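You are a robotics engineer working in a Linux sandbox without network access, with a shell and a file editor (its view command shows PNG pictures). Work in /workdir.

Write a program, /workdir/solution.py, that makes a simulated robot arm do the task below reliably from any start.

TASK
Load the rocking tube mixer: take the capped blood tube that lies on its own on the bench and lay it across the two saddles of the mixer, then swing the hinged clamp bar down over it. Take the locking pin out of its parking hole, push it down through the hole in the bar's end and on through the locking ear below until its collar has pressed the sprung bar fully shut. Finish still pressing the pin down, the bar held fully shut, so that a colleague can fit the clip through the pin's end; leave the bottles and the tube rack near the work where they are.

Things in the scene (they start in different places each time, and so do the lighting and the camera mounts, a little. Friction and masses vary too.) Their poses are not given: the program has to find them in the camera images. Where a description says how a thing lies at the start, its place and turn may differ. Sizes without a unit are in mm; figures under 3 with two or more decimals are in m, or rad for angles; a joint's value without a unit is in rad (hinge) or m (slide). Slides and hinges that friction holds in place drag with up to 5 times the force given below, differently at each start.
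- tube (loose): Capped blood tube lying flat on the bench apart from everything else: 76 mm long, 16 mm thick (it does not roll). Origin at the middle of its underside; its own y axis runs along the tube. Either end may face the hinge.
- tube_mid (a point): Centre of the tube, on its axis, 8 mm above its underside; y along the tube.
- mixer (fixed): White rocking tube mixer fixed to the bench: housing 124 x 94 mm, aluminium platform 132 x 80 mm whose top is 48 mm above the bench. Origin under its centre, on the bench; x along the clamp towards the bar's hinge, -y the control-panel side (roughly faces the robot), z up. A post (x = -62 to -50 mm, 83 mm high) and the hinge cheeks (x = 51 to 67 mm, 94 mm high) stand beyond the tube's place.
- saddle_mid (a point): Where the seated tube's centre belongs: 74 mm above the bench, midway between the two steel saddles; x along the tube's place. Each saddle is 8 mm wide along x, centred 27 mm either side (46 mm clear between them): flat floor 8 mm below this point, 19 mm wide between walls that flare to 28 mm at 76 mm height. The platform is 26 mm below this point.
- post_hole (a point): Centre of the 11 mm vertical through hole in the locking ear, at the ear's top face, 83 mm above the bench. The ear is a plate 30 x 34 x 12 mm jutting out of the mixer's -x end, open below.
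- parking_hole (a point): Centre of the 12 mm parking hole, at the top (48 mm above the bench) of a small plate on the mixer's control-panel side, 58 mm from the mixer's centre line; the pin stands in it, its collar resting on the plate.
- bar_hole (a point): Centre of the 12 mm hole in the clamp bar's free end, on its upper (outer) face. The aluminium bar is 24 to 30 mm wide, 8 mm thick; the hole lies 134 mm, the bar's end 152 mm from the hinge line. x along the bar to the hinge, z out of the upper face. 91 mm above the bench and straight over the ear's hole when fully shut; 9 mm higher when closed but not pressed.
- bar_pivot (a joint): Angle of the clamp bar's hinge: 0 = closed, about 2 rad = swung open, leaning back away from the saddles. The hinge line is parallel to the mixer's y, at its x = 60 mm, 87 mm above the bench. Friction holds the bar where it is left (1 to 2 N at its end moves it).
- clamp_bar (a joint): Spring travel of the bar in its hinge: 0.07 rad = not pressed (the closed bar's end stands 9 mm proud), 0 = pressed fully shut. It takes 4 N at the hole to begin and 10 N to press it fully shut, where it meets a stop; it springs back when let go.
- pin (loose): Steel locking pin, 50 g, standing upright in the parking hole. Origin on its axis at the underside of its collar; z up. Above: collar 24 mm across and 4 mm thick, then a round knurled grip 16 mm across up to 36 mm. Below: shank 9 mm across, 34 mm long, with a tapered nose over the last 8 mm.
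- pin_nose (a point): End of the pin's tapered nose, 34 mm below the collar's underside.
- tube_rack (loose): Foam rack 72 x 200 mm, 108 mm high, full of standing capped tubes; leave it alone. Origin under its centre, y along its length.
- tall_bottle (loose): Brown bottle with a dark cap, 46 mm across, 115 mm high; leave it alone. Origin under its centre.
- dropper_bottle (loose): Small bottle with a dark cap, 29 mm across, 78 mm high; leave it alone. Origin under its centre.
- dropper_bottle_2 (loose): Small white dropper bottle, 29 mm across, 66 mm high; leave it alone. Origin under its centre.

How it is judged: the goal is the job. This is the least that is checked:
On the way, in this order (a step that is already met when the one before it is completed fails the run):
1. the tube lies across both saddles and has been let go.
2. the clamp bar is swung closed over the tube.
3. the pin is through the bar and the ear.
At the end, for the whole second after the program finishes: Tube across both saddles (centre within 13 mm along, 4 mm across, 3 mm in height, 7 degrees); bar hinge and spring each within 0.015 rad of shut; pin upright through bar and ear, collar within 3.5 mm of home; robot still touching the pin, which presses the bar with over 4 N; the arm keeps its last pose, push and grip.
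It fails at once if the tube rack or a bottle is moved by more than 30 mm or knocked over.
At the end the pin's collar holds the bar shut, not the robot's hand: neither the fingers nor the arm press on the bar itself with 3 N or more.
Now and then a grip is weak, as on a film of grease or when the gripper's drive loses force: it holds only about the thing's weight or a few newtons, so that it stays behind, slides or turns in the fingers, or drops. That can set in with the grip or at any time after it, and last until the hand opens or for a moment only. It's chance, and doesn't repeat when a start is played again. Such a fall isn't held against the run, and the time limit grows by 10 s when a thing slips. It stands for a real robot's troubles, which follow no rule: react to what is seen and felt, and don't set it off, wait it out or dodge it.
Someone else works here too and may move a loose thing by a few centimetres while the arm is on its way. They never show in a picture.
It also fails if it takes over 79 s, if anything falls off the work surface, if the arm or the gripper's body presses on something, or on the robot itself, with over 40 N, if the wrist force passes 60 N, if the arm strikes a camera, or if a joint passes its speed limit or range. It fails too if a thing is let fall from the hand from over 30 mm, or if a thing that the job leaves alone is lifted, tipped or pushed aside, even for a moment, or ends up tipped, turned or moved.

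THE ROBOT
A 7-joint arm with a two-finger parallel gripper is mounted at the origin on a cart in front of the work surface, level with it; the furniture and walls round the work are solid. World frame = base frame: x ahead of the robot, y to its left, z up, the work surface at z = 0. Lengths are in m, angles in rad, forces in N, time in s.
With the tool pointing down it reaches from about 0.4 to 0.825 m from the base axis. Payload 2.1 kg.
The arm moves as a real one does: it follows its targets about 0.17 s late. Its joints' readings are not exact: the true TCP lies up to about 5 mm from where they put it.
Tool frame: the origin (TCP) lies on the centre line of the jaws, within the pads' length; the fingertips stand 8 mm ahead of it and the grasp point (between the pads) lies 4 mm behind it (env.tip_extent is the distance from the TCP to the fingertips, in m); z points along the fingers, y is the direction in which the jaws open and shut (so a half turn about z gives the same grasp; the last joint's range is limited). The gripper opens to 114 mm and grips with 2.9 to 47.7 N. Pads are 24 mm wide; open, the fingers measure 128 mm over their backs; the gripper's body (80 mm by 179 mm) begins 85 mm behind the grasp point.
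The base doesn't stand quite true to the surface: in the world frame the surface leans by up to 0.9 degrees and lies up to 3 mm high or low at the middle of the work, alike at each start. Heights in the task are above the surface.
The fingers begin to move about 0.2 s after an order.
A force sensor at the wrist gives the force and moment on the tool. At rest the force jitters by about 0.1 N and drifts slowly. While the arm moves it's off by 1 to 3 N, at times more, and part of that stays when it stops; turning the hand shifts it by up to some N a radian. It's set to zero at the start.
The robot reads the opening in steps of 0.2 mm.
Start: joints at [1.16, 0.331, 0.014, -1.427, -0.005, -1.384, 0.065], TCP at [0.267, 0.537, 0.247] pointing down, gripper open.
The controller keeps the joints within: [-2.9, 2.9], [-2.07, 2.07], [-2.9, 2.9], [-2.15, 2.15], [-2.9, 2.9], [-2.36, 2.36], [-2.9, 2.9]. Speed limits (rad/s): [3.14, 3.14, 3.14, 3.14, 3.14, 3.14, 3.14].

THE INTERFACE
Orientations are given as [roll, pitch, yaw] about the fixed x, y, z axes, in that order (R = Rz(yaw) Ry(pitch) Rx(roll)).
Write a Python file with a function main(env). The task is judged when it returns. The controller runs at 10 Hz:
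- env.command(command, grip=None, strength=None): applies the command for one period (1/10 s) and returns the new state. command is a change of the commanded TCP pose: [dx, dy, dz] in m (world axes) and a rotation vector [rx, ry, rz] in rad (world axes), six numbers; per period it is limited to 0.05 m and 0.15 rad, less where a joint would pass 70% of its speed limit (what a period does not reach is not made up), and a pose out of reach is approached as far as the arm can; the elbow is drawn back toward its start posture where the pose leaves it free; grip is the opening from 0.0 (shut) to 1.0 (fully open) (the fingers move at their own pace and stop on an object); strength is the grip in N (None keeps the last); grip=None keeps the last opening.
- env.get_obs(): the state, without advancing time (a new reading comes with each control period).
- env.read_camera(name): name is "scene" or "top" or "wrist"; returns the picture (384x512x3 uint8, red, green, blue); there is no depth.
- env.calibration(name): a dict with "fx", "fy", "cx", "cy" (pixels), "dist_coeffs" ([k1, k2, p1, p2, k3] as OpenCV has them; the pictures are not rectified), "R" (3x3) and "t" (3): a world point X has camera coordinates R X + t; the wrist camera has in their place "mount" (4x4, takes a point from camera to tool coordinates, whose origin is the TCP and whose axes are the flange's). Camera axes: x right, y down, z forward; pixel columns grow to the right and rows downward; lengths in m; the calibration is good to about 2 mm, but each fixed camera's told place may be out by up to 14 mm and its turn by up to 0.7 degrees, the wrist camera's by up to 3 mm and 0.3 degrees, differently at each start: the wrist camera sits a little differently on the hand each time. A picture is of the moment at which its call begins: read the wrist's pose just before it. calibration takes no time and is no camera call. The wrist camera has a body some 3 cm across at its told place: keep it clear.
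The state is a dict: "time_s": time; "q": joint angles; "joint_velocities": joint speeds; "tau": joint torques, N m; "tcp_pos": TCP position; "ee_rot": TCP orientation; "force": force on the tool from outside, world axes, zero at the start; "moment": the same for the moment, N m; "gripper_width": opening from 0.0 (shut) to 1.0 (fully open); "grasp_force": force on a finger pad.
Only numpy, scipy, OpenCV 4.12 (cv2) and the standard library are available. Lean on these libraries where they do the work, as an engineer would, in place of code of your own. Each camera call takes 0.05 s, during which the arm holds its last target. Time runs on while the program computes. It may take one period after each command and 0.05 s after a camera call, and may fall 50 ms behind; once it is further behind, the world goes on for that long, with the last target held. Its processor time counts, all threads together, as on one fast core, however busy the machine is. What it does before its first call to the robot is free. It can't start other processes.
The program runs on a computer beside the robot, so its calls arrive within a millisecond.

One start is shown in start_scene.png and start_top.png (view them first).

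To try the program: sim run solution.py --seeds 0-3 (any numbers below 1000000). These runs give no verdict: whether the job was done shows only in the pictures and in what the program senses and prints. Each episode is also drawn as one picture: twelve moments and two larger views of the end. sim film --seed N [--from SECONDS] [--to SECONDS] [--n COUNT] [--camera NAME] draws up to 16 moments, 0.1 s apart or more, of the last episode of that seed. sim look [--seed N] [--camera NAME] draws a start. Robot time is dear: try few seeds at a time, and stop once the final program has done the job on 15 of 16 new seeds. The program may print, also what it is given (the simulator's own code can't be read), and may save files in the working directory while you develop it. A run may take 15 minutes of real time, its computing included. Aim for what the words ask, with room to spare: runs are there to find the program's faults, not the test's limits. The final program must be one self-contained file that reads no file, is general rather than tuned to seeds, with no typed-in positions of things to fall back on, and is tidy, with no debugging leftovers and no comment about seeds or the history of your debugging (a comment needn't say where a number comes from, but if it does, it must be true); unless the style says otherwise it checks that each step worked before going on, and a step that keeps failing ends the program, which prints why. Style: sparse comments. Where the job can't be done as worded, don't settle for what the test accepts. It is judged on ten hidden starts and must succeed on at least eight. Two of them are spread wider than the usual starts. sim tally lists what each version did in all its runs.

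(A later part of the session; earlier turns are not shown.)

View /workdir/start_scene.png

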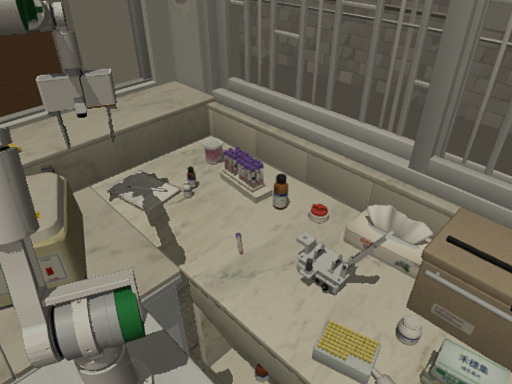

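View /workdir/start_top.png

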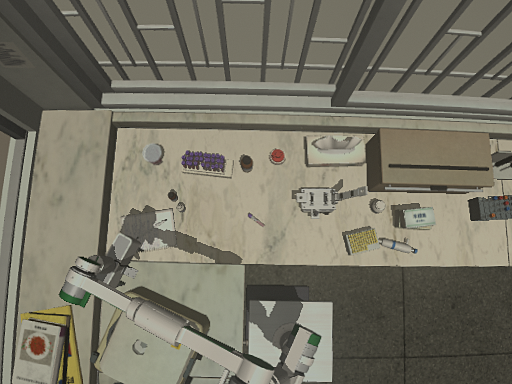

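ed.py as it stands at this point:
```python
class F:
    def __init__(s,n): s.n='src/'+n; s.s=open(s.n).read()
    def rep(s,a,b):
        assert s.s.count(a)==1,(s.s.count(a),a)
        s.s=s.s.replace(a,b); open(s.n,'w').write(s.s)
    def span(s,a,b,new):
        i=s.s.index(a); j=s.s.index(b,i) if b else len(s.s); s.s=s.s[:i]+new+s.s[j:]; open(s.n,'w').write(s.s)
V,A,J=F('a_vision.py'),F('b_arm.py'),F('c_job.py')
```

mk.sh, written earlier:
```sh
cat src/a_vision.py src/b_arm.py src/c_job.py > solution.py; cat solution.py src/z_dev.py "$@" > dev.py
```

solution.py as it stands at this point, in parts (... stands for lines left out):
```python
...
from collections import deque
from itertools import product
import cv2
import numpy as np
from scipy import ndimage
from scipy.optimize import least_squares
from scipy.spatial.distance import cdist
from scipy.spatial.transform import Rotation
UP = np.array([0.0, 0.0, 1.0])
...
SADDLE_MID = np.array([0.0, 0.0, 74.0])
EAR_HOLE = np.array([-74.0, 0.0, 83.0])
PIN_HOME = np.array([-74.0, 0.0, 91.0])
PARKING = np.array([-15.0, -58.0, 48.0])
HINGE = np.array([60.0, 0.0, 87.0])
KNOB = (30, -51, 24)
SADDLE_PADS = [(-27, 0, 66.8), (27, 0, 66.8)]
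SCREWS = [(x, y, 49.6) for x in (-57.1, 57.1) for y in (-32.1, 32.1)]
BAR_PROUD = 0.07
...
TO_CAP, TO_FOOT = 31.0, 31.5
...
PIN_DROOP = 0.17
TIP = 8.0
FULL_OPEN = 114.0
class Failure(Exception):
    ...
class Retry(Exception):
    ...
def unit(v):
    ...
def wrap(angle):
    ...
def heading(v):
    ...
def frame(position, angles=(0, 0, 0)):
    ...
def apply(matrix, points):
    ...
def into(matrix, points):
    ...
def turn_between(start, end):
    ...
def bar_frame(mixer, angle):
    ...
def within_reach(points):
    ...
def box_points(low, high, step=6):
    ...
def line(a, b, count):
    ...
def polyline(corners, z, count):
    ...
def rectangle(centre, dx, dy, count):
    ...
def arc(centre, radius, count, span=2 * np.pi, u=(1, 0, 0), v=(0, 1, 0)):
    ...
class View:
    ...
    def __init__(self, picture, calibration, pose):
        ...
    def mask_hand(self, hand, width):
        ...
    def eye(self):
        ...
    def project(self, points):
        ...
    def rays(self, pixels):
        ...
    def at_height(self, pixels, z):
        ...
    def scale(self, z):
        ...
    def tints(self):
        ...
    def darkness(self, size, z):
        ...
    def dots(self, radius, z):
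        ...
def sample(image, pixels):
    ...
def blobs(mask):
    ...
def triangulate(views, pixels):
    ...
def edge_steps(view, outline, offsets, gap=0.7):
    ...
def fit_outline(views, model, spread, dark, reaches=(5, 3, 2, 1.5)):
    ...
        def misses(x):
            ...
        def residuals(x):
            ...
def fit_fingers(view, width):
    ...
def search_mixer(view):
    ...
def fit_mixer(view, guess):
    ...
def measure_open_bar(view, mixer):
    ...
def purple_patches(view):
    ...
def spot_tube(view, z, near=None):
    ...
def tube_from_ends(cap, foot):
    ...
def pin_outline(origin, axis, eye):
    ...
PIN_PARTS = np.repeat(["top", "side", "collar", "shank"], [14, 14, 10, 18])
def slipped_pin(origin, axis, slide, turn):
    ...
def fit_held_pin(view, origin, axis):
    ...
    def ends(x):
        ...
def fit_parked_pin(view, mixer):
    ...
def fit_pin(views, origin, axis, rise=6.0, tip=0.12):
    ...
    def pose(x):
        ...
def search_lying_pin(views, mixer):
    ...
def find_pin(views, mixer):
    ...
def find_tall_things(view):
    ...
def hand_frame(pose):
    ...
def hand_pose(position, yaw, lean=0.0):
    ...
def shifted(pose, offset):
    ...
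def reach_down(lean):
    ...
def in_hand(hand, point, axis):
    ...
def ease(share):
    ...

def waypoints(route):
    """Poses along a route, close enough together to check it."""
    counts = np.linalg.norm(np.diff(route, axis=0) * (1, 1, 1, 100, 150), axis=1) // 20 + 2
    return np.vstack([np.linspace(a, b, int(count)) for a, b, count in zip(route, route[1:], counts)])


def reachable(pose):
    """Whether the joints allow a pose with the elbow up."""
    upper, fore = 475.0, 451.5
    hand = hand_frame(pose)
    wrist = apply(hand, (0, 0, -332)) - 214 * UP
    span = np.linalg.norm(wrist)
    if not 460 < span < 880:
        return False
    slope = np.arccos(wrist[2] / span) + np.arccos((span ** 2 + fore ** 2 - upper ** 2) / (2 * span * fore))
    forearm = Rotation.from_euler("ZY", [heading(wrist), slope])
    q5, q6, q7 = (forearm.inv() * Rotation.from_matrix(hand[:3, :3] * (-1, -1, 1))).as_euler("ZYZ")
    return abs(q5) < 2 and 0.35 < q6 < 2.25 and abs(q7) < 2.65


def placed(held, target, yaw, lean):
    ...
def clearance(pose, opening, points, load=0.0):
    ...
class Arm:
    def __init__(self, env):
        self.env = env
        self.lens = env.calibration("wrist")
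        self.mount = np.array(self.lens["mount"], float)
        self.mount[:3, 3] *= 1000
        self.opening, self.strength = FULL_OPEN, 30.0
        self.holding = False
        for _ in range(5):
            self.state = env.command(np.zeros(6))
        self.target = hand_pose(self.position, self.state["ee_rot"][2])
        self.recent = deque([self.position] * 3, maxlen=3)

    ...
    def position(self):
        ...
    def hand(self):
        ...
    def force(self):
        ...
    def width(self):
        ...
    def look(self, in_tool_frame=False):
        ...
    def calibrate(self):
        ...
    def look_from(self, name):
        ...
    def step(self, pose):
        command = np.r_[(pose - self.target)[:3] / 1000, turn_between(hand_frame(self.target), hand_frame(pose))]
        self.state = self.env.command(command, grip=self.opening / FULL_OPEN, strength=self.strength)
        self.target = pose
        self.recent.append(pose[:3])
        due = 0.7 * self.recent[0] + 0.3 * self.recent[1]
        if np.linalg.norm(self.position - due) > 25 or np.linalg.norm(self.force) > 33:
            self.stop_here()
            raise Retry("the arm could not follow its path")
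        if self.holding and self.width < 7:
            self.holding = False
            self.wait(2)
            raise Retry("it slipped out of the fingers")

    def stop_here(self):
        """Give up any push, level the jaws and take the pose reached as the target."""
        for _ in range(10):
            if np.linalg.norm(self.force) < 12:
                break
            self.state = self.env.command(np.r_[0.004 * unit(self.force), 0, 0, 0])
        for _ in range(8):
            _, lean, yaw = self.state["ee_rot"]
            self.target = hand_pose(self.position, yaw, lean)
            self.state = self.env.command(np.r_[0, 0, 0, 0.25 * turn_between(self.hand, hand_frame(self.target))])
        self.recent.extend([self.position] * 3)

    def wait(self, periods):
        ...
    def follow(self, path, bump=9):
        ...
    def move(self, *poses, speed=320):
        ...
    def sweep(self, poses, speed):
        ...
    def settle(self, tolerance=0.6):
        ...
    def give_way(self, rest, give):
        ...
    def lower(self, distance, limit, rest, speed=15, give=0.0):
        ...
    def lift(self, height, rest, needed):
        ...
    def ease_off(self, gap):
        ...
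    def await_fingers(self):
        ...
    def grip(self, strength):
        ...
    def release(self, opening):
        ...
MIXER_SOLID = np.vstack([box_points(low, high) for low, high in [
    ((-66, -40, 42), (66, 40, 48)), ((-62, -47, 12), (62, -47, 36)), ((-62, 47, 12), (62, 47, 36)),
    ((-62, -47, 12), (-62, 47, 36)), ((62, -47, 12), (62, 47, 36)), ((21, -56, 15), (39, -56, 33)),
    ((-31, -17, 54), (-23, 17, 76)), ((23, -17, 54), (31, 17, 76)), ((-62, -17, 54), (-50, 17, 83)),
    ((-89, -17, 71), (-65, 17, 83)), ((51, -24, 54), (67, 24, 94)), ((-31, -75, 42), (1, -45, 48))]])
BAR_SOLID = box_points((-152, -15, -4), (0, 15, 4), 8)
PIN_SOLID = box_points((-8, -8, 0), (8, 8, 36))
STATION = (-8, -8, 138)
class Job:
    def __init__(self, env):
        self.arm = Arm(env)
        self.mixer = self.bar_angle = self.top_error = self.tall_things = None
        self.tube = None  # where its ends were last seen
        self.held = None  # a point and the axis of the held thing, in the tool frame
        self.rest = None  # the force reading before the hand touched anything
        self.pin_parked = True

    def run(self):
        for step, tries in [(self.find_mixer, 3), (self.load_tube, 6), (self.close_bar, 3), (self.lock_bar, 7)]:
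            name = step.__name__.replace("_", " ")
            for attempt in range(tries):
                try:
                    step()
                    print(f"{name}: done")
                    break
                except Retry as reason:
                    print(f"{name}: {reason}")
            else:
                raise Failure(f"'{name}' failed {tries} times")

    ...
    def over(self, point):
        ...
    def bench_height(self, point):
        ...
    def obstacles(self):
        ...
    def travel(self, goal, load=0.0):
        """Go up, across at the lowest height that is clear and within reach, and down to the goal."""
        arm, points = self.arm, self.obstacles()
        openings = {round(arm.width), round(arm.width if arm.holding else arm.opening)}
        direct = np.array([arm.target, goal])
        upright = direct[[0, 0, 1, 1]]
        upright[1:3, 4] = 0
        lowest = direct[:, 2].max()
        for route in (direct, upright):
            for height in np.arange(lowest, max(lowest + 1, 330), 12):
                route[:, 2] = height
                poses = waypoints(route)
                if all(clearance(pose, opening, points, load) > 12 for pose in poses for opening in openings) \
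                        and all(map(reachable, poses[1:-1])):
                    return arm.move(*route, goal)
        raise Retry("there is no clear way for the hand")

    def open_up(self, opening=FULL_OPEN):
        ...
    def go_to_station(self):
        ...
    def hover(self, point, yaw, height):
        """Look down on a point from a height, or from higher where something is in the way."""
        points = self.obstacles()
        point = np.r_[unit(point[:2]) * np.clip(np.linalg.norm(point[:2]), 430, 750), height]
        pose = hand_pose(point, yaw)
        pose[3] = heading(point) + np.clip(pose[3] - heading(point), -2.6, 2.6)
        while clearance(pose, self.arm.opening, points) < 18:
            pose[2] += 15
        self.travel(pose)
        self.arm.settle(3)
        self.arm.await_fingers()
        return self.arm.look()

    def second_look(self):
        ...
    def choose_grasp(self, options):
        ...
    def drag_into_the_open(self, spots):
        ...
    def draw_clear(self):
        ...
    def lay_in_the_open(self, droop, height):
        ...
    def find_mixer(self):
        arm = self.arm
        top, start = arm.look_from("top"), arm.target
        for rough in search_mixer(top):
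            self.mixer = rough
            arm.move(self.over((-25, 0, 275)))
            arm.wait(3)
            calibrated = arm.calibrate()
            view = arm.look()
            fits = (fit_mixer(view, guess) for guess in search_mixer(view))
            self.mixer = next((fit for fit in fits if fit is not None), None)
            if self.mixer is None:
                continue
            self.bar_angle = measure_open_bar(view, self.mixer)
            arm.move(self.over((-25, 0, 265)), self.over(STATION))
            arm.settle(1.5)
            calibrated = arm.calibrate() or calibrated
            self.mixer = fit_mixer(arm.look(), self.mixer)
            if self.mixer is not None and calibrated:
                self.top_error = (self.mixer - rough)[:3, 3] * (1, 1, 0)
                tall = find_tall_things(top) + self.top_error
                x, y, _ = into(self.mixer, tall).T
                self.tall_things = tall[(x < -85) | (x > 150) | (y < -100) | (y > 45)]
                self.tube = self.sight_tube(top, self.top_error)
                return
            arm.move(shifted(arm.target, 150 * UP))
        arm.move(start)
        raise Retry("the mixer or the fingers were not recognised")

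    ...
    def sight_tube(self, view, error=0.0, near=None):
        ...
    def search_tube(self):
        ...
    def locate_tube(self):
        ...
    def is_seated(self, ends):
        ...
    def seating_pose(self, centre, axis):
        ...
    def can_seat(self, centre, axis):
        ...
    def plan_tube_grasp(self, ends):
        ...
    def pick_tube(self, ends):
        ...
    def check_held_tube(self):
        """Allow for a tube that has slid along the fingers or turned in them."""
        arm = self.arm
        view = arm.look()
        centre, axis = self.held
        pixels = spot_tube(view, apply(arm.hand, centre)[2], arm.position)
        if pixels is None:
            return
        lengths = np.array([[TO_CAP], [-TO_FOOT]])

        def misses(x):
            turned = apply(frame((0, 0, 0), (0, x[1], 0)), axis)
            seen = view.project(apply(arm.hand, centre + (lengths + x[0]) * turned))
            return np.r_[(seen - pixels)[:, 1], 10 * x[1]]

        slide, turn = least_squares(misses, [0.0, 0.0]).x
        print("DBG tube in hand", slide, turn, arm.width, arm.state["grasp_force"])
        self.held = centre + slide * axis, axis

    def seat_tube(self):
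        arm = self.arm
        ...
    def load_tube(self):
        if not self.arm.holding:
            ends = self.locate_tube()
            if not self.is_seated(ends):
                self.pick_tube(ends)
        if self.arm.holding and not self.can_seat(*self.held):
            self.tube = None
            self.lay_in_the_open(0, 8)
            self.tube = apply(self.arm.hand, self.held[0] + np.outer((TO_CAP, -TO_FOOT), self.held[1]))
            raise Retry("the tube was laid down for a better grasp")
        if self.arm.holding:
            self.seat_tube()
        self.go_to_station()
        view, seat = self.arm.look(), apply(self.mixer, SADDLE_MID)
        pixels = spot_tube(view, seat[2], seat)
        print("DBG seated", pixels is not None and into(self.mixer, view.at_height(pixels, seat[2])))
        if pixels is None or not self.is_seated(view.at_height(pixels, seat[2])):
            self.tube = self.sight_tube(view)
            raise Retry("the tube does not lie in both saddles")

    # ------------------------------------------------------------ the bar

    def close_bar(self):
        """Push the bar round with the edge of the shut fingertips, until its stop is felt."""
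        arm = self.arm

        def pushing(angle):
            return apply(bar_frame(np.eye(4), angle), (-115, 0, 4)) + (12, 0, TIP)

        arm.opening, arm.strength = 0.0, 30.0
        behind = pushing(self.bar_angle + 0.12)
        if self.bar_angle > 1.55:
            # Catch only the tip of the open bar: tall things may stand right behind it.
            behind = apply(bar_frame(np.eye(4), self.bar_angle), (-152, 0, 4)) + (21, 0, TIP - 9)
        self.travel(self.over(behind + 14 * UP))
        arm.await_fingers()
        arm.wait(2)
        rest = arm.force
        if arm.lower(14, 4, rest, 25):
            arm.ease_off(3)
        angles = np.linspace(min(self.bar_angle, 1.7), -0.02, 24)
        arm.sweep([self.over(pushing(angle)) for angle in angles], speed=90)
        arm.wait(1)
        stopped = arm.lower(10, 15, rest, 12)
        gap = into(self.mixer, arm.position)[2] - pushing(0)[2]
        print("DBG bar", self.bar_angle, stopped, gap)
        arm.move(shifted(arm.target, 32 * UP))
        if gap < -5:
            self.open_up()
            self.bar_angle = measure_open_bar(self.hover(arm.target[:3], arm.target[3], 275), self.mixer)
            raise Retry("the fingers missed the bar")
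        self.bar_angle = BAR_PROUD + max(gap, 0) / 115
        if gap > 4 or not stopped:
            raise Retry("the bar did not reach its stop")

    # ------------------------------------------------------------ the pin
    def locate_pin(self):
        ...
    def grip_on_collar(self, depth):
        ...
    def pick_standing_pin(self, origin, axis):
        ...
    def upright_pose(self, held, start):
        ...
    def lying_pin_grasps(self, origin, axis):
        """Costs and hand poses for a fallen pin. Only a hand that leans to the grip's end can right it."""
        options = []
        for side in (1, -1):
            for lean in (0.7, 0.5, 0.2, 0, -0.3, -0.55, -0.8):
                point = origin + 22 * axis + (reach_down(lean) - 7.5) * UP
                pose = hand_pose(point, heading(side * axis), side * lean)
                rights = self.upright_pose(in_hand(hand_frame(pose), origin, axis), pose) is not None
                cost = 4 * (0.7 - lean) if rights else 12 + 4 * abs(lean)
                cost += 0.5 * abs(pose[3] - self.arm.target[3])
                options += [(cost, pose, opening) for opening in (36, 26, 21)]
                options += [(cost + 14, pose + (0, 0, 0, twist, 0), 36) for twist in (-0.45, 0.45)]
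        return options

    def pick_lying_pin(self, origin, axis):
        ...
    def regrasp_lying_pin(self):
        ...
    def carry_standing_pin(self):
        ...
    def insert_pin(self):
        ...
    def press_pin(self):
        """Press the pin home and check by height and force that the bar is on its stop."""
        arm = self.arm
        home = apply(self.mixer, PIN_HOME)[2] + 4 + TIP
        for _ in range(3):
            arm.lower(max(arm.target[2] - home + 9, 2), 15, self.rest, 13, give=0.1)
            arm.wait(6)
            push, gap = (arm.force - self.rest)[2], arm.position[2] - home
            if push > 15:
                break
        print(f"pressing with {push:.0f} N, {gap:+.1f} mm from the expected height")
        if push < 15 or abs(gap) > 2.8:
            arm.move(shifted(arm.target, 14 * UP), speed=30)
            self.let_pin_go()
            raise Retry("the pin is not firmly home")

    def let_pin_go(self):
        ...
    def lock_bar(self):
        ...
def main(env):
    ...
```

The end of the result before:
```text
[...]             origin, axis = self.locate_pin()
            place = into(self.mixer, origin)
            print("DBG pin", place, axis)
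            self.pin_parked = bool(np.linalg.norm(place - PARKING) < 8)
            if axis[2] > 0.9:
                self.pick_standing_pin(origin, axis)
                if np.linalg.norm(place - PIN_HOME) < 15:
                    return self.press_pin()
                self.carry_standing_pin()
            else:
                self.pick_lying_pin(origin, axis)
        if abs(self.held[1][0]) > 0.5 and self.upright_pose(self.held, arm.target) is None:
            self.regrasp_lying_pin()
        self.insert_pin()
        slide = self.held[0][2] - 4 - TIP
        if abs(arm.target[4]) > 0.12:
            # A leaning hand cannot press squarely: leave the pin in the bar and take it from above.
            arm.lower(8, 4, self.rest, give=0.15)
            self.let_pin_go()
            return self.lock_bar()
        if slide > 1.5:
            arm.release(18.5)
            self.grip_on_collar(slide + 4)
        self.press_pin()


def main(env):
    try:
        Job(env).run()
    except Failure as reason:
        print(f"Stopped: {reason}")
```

```bash
cd /workdir; python3 - <<'E'
from ed import *
import re
A.rep("> 25 or np","> 36 or np")
A.rep('def reachable(pose):\n    """Whether the joints allow a pose with the elbow up."""','def reachable(pose, margin=1.0):\n    """Whether the joints allow a pose with the elbow up. Poses that are only passed need no margin."""')
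A.rep("if not 460 < span","if not 448 + 18 * abs(pose[4]) + 6 * margin < span")
A.rep("return abs(q5) < 2 and 0.35 < q6 < 2.25 and abs(q7) < 2.65","return np.all(np.abs([q5, q6 - 1.28, q7]) < np.array([2.1, 1.05, 2.73]) - 0.12 * margin)")
J.rep("all(map(reachable, poses[1:-1]))","all(reachable(pose, 0) for pose in poses[1:-1])")
J.rep("-2.6, 2.6)","-2.55, 2.55)")
J.rep("for attempt in range","for _ in range")
J.rep('''            if self.mixer is not None and calibrated:
''','''            if self.mixer is not None:
                if not calibrated:
                    print("the fingers were not recognised: the camera's mount stays as told")
''')
J.rep('"the mixer or the fingers were not recognised"','"the mixer was not recognised"')
J.rep("slide, turn = least_squares","slide, _ = least_squares")
J.rep('"""Allow for a tube that has slid along the fingers or turned in them."""','"""Allow for a tube that has slid along the fingers."""')
J.rep('''            raise Retry("the tube does not lie in both saddles")
''','''            raise Retry("the tube does not lie in both saddles")
        along, across, _ = into(self.mixer, view.at_height(pixels, seat[2])).mean(0)
        print(f"the tube lies {along:+.1f} mm along and {across:+.1f} mm across from its place")
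''')
J.rep('"""Costs and hand poses for a fallen pin.','"""Ways to grasp a fallen pin.')
for f in (V,A,J):
    open(f.n,'w').write(re.sub(r' *print\("DBG.*\n','',f.s))
E
sh mk.sh h_pin.py; cat > t.py <<'E'
exec(open('off.py').read())
import glob
fo=fit_outline;S=[]
def fit_outline(v,m,s,d,*a):
    x,f=fo(v,m,s,d,*a);S.append(f[:,d].mean() if d is not True else f.mean());return x,f
for f in sorted(glob.glob('d/r_*')):
    S.clear();t=f[4:8];V=load(t);M0=fit_mixer(V[2],search_mixer(V[2])[0]);M=fit_mixer(V[4],M0)
    v=V[3];v.pose=np.linalg.inv(v.hand)@v.pose;F=fit_fingers(v,114);fit_parked_pin(V[4],M);print(t,np.array(S),show(F)[:3])
E
python3 t.py; sim run dev.py --seeds 25-26
```

```text
05e2 [0.85 0.97 1.   0.92 0.84] [ 0.08  0.02 -0.08]
0704 [0.88 0.94 0.96 0.97 0.79] [-0.    0.06 -0.15]
1cf2 [0.85 0.9  0.96 0.92 0.84] [ 0.04  0.19 -0.58]
2597 [0.79 0.91 1.   0.9  0.82] [ 0.27 -0.06 -0.19]
25f0 [0.88 0.82 0.96 0.96 0.84] [ 0.06  0.15 -0.33]
2972 [0.8  0.91 1.   0.98 0.76] [ 0.09 -0.03 -0.14]
3dd5 [0.83 0.93 0.93 0.94 0.79] [-0.09  0.01 -0.34]
49fe [0.91 0.97 0.99 0.92 0.82] [ 0.05  0.09 -0.04]
4d04 [0.88 0.95 0.96 0.93 0.87] [ 0.02  0.08 -0.3 ]
5056 [0.74 0.93 0.99 0.94 0.82] [ 0.36 -0.02 -0.06]
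59d1 [0.85 0.94 0.97 0.93 0.84] [ 0.02 -0.01 -0.23]
5c27 [0.89 0.89 0.96 0.92 0.87] [ 0.1   0.07 -0.01]
5cd9 [0.92 0.96 0.91 0.9  0.87] [ 0.03  0.09 -0.36]
5f2e [0.76 0.96 1.   0.76 0.89] [ 0.09 -0.02 -0.03]
6016 [0.81 0.91 0.94 0.93 0.89] [-0.23  0.09 -0.19]
78ce [0.84 0.99 0.9  0.84 0.95] [ 0.07  0.05 -0.63]
8641 [0.76 0.95 0.94 0.94 0.84] [ 0.4  -0.04 -0.14]
a982 [0.76 0.95 0.96 0.78 0.82] [ 0.05 -0.04 -0.1 ]
b3a0 [0.73 0.99 0.96 0.93 0.95] [ 0.4  -0.02 -0.09]
b56f [0.9  0.95 0.93 0.93 0.82] [-0.02  0.06 -0.13]
c36a [0.88 0.93 0.99 0.95 0.82] [-0.01  0.02 -0.2 ]
d411 [0.89 0.91 0.97 0.83 0.87] [ 0.16  0.07 -0.16]
de9c [0.89 0.9  1.   0.95 0.79] [-0.05  0.02 -0.17]
e725 [0.86 0.93 0.94 0.79 0.87] [ 0.22  0.01 -0.25]
f469 [0.59 0.61 0.96 0.99 0.9  0.76] [0.24 0.01 0.  ]
ff1d [0.9  0.96 0.99 0.72 0.84] [ 0.14 -0.04 -0.32]
seed 25: ran (66.53 s, 3.73 s of it while the program computed)
  peaks (forces smoothed over 0.04 s; joint_speed as a share of its limit): {'wrist_N': 21.55, 'joint_speed': 0.62}
  printed:
    tag a982
    5.3 find mixer: done
    5.3 load tube: done
    12.3 close bar: done
    19.9 HOOK drop (-28, -46, 155)
    21.9 lock bar: it slipped out of the fingers
    44.1 the grip fell to 14 N: gripping anew
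    65.2 pressing with 21 N, -0.3 mm from the expected height
    65.2 lock bar: done
seed 26: ran (60.91 s, 2.91 s of it while the program computed)
  peaks (forces smoothed over 0.04 s; joint_speed as a share of its limit): {'wrist_N': 23.42, 'joint_speed': 0.6}
  printed:
    tag b3a0
    4.8 find mixer: done
    4.8 load tube: done
    11.4 close bar: done
    18.8 HOOK drop (-22, -52, 140)
    20.8 lock bar: it slipped out of the fingers
    59.6 pressing with 23 N, +1.8 mm from the expected height
    59.6 lock bar: done
seed 25 drawn, picture: /workdir/pics/film_34_25.png
seed 26 drawn, picture: /workdir/pics/film_34_26.png
2 run
```

```bash
cd /workdir; python3 - <<'E'
from ed import *
J.rep("        self.pin_parked = True\n","        self.stop_error = 0.0  # how much higher the shut bar was felt than seen\n        self.pin_parked = True\n")
J.rep('''            raise Retry("the bar did not reach its stop")
''','''            raise Retry("the bar did not reach its stop")
        self.stop_error = gap
''')
J.rep("PIN_HOME)[2] + 4 + TIP","PIN_HOME)[2] + self.stop_error + 4 + TIP")
J.rep("abs(gap) > 2.8","not -4 < gap < 2.2")
E
sh mk.sh; grep -n -i "dbg\|seed\|hook" solution.py; sim run solution.py --seeds 100-107
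```

```text
seed 100: ran (39.62 s, 0.12 s of it while the program computed)
  peaks (forces smoothed over 0.04 s; joint_speed as a share of its limit): {'wrist_N': 21.42, 'joint_speed': 0.34}
  printed:
    find mixer: done
    the tube lies +0.3 mm along and -0.3 mm across from its place
    load tube: done
    close bar: done
    pressing with 21 N, -0.7 mm from the expected height
    lock bar: done
seed 101: ran (37.44 s, 0.14 s of it while the program computed)
  peaks (forces smoothed over 0.04 s; joint_speed as a share of its limit): {'wrist_N': 22.86, 'joint_speed': 0.48}
  printed:
    find mixer: done
    the tube lies +1.3 mm along and -0.4 mm across from its place
    load tube: done
    close bar: done
    pressing with 23 N, -0.8 mm from the expected height
    lock bar: done
seed 102: ran (45.08 s, 0.12 s of it while the program computed)
  peaks (forces smoothed over 0.04 s; joint_speed as a share of its limit): {'wrist_N': 20.11, 'joint_speed': 0.64}; upsets: ['tube was moved 26 mm at 3.5 s']
  printed:
    find mixer: done
    the tube lies +2.3 mm along and -1.1 mm across from its place
    load tube: done
    close bar: done
    pressing with 20 N, -0.6 mm from the expected height
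    lock bar: done
seed 103: ran (39.43 s, 0.12 s of it while the program computed)
  peaks (forces smoothed over 0.04 s; joint_speed as a share of its limit): {'wrist_N': 21.72, 'joint_speed': 0.43}; upsets: ['tube was moved 18 mm at 1.7 s']
  printed:
    find mixer: done
    the tube lies +0.6 mm along and -0.4 mm across from its place
    load tube: done
    close bar: done
    pressing with 22 N, -0.9 mm from the expected height
    lock bar: done
seed 104: ran (38.96 s, 0.06 s of it while the program computed)
  peaks (forces smoothed over 0.04 s; joint_speed as a share of its limit): {'wrist_N': 22.35, 'joint_speed': 0.34}
  printed:
    find mixer: done
    the grip fell to 5 N: gripping anew
    the tube lies +1.1 mm along and -0.3 mm across from its place
    load tube: done
    close bar: done
    pressing with 23 N, -0.7 mm from the expected height
    lock bar: done
seed 105: ran (38.08 s, 0.08 s of it while the program computed)
  peaks (forces smoothed over 0.04 s; joint_speed as a share of its limit): {'wrist_N': 21.79, 'joint_speed': 0.41}; upsets: ['tube was moved 29 mm at 5.5 s']
  printed:
    find mixer: done
    the tube lies +0.4 mm along and -0.2 mm across from its place
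    load tube: done
    close bar: done
    pressing with 22 N, -0.8 mm from the expected height
    lock bar: done
seed 106: ran (37.85 s, 0.05 s of it while the program computed)
  peaks (forces smoothed over 0.04 s; joint_speed as a share of its limit): {'wrist_N': 18.58, 'joint_speed': 0.33}
  printed:
    find mixer: done
    the tube lies +1.1 mm along and -0.2 mm across from its place
    load tube: done
    close bar: done
    pressing with 19 N, -0.5 mm from the expected height
    lock bar: done
seed 107: ran (38.87 s, 0.17 s of it while the program computed)
  peaks (forces smoothed over 0.04 s; joint_speed as a share of its limit): {'wrist_N': 19.82, 'joint_speed': 0.68}
  printed:
    find mixer: done
    the tube lies +1.1 mm along and -0.8 mm across from its place
    load tube: done
    close bar: done
    pressing with 20 N, -0.8 mm from the expected height
    lock bar: done
seed 100 drawn, picture: /workdir/pics/film_42_100.png
seed 101 drawn, picture: /workdir/pics/film_42_101.png
seed 102 drawn, picture: /workdir/pics/film_42_102.png
seed 103 drawn, picture: /workdir/pics/film_42_103.png
seed 104 drawn, picture: /workdir/pics/film_42_104.png
seed 105 drawn, picture: /workdir/pics/film_42_105.png
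seed 106 drawn, picture: /workdir/pics/film_42_106.png
seed 107 drawn, picture: /workdir/pics/film_42_107.png
8 run
```

View /workdir/pics/film_42_102.png

```bash
cd /workdir; sim film --seed 102 --from 7 --to 20 --n 16 --camera wrist; cp $(ls -t pics/* | head -1) m.png
```

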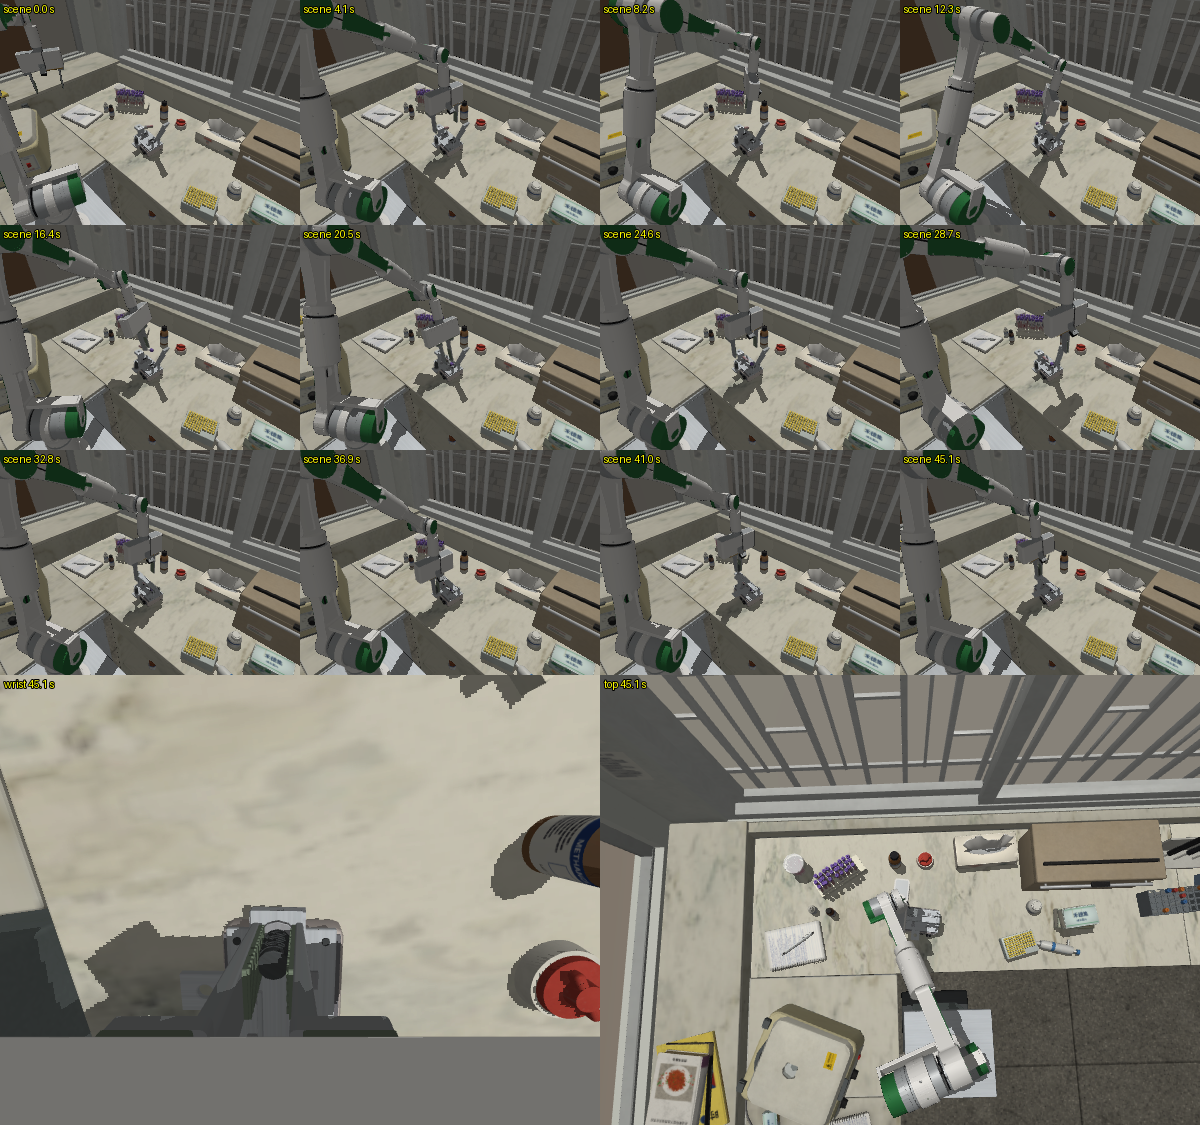

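```text
picture: /workdir/pics/part_0_102.png
```

View /workdir/pics/part_0_102.png

```bash
cd /workdir; sim run solution.py --seeds 108-115
```

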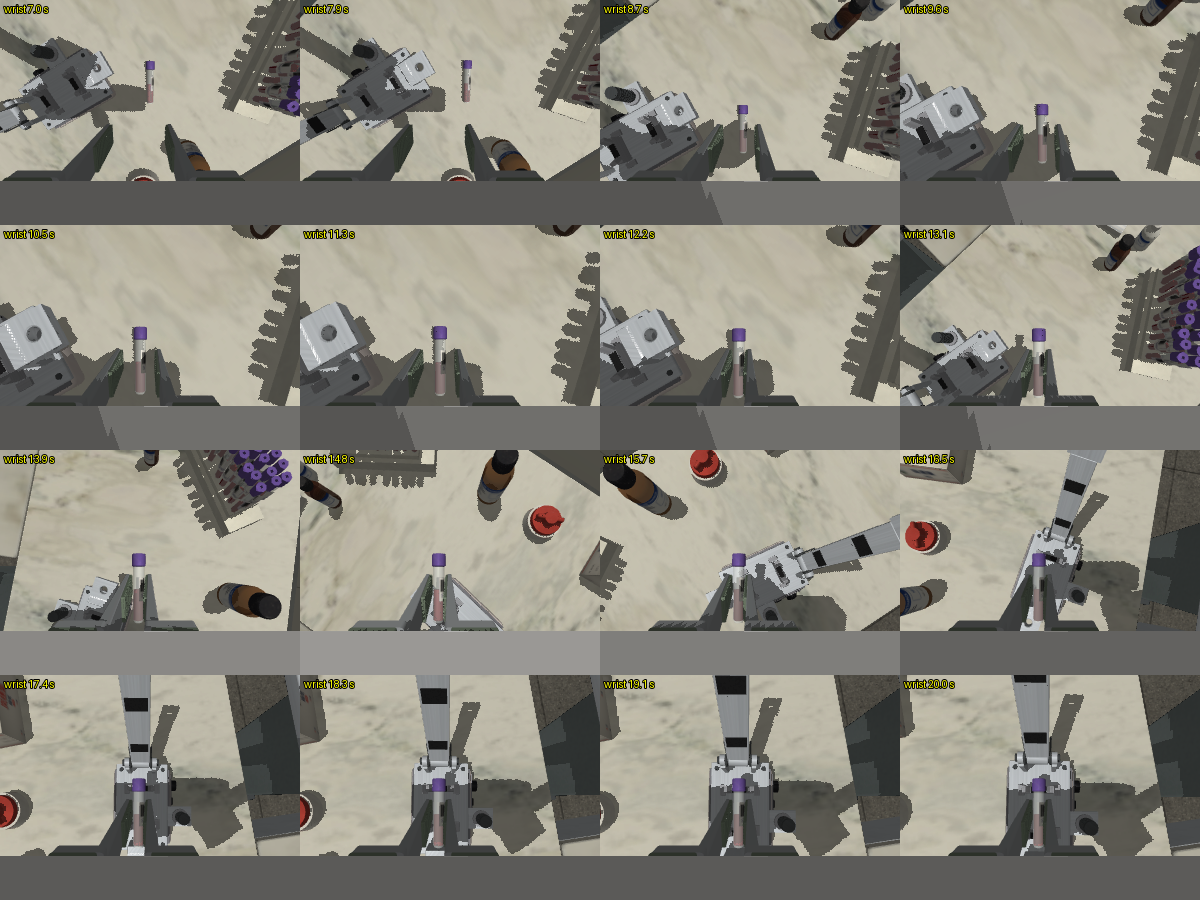

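```text
seed 108: ran (37.58 s, 0.07 s of it while the program computed)
  peaks (forces smoothed over 0.04 s; joint_speed as a share of its limit): {'wrist_N': 18.79, 'joint_speed': 0.4}; upsets: ['tube was moved 27 mm at 1.6 s']
  printed:
    find mixer: done
    the tube lies +0.9 mm along and -0.4 mm across from its place
    load tube: done
    close bar: done
    pressing with 19 N, -0.5 mm from the expected height
    lock bar: done
seed 109: ran (42.97 s, 0.07 s of it while the program computed)
  peaks (forces smoothed over 0.04 s; joint_speed as a share of its limit): {'wrist_N': 20.13, 'joint_speed': 0.62}
  printed:
    find mixer: done
    the tube lies +1.5 mm along and -1.2 mm across from its place
    load tube: done
    close bar: done
    pressing with 20 N, -0.6 mm from the expected height
    lock bar: done
seed 110: ran (38.56 s, 0.16 s of it while the program computed)
  peaks (forces smoothed over 0.04 s; joint_speed as a share of its limit): {'wrist_N': 20.97, 'joint_speed': 0.56}
  printed:
    find mixer: done
    the tube lies +1.0 mm along and -0.7 mm across from its place
    load tube: done
    close bar: done
    pressing with 21 N, -0.7 mm from the expected height
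    lock bar: done
seed 111: ran (37.5 s)
  peaks (forces smoothed over 0.04 s; joint_speed as a share of its limit): {'wrist_N': 21.17, 'joint_speed': 0.48}
  printed:
    find mixer: done
    the tube lies +0.7 mm along and -0.2 mm across from its place
    load tube: done
    close bar: done
    pressing with 21 N, -1.0 mm from the expected height
    lock bar: done
seed 112: ran (39.36 s, 0.06 s of it while the program computed)
  peaks (forces smoothed over 0.04 s; joint_speed as a share of its limit): {'wrist_N': 22.68, 'joint_speed': 0.61}
  printed:
    find mixer: done
    the tube lies +1.1 mm along and -0.6 mm across from its place
    load tube: done
    close bar: done
    the grip fell to 4 N: gripping anew
    pressing with 23 N, +0.1 mm from the expected height
    lock bar: done
seed 113: ran (38.7 s)
  peaks (forces smoothed over 0.04 s; joint_speed as a share of its limit): {'wrist_N': 20.58, 'joint_speed': 0.44}
  printed:
    find mixer: done
    the grip fell to 3 N: gripping anew
    the tube lies +0.7 mm along and -0.3 mm across from its place
    load tube: done
    close bar: done
    pressing with 21 N, -0.6 mm from the expected height
    lock bar: done
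seed 114: ran (46.01 s, 0.21 s of it while the program computed)
  peaks (forces smoothed over 0.04 s; joint_speed as a share of its limit): {'wrist_N': 21.16, 'joint_speed': 0.48}
  printed:
    find mixer: done
    the tube lies +0.3 mm along and -0.9 mm across from its place
    load tube: done
    close bar: done
    pressing with 21 N, +2.5 mm from the expected height
    lock bar: the pin is not firmly home
    pressing with 21 N, -0.1 mm from the expected height
    lock bar: done
seed 115: ran (37.26 s, 0.06 s of it while the program computed)
  peaks (forces smoothed over 0.04 s; joint_speed as a share of its limit): {'wrist_N': 22.67, 'joint_speed': 0.39}
  printed:
    find mixer: done
    the tube lies +0.4 mm along and -0.7 mm across from its place
    load tube: done
    close bar: done
    pressing with 23 N, -0.7 mm from the expected height
    lock bar: done
seed 108 drawn, picture: /workdir/pics/film_50_108.png
seed 109 drawn, picture: /workdir/pics/film_50_109.png
seed 110 drawn, picture: /workdir/pics/film_50_110.png
seed 111 drawn, picture: /workdir/pics/film_50_111.png
seed 112 drawn, picture: /workdir/pics/film_50_112.png
seed 113 drawn, picture: /workdir/pics/film_50_113.png
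seed 114 drawn, picture: /workdir/pics/film_50_114.png
seed 115 drawn, picture: /workdir/pics/film_50_115.png
8 run
```

```bash
cd /workdir; python3 - <<'E'
import cv2,glob,numpy as np
o=[]
for s in range(100,116):
    im=cv2.imread(glob.glob(f'pics/film_*_{s}.png')[0]);z=lambda a:cv2.resize(a[75:165,95:195],(300,250),interpolation=cv2.INTER_CUBIC)
    o.append(np.hstack([z(im[:225,:300]),z(im[450:675,900:]),cv2.resize(im[870:1050,150:400],(347,250))]))
cv2.imwrite('m.png',np.vstack([np.hstack(o[i:i+2]) for i in range(0,16,2)]))
E
sim tally | tail -22
```

View /workdir/m.png

```text
version 1, p0.py: 1 runs, on seeds 0; peak wrist force 0 N, highest fall 0 mm, largest shift of a thing to be left alone 0 mm
version 2, p1.py: 1 runs, on seeds 0; peak wrist force 2 N, highest fall 0 mm, largest shift of a thing to be left alone 0 mm
version 3, dev.py: 2 runs, on seeds 0-1; peak wrist force 17 N, highest fall 0 mm, largest shift of a thing to be left alone 0 mm
version 4, dev.py: 6 runs, on seeds 1-6; peak wrist force 27 N, highest fall 0 mm, largest shift of a thing to be left alone 0 mm
version 5, dev.py: 5 runs, on seeds 7-11; peak wrist force 22 N, highest fall 103 mm, largest shift of a thing to be left alone 0 mm
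version 6, dev.py: 4 runs, on seeds 12-15; peak wrist force 52 N, highest fall 42 mm, largest shift of a thing to be left alone 0 mm
version 7, dev.py: 5 runs, on seeds 13,16-19; peak wrist force 23 N, highest fall 74 mm, largest shift of a thing to be left alone 0 mm
version 8, dev.py: 3 runs, on seeds 21-23; peak wrist force 10 N, highest fall 57 mm, largest shift of a thing to be left alone 0 mm
version 9, dev.py: 2 runs, on seeds 21-22; peak wrist force 16 N, highest fall 13 mm, largest shift of a thing to be left alone 0 mm
version 10, dev.py: 3 runs, on seeds 24-26; peak wrist force 60 N, highest fall 33 mm, largest shift of a thing to be left alone 0 mm
version 11, dev.py: 2 runs, on seeds 25-26; peak wrist force 23 N, highest fall 44 mm, largest shift of a thing to be left alone 0 mm
version 12, solution.py as it stands: 16 runs, on seeds 100-115; peak wrist force 23 N, highest fall 0 mm, largest shift of a thing to be left alone 0 mm
```

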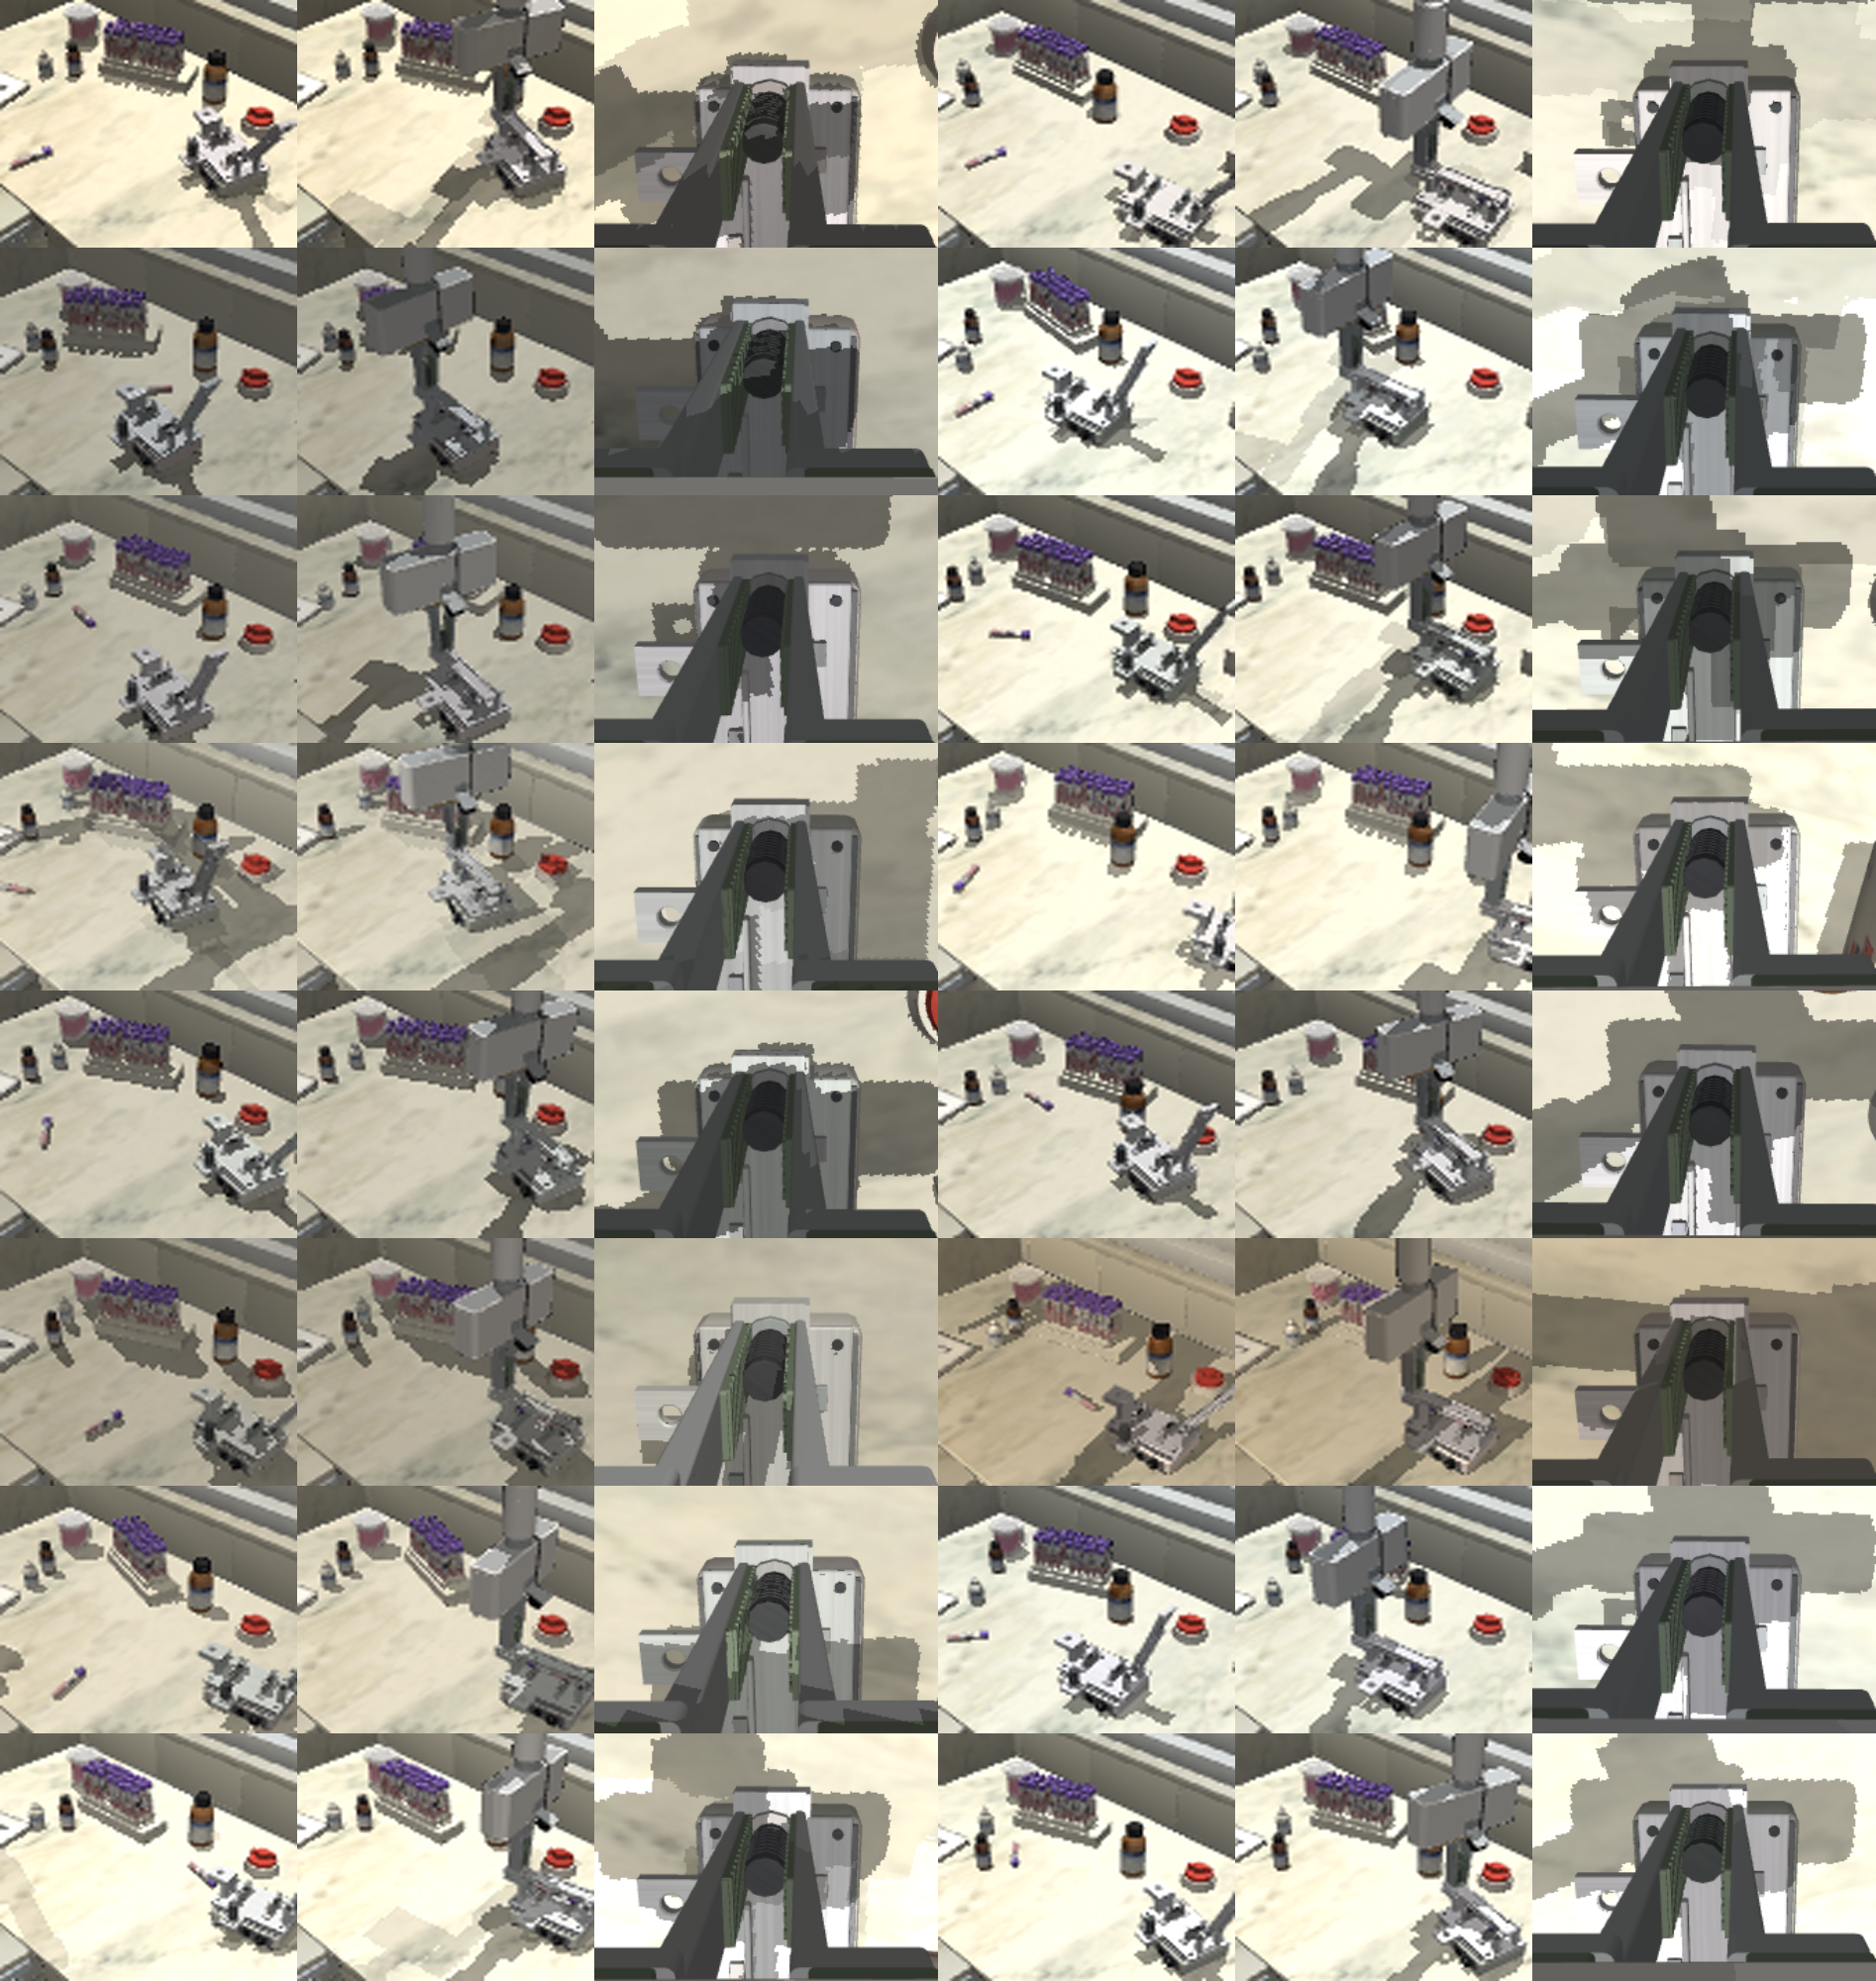

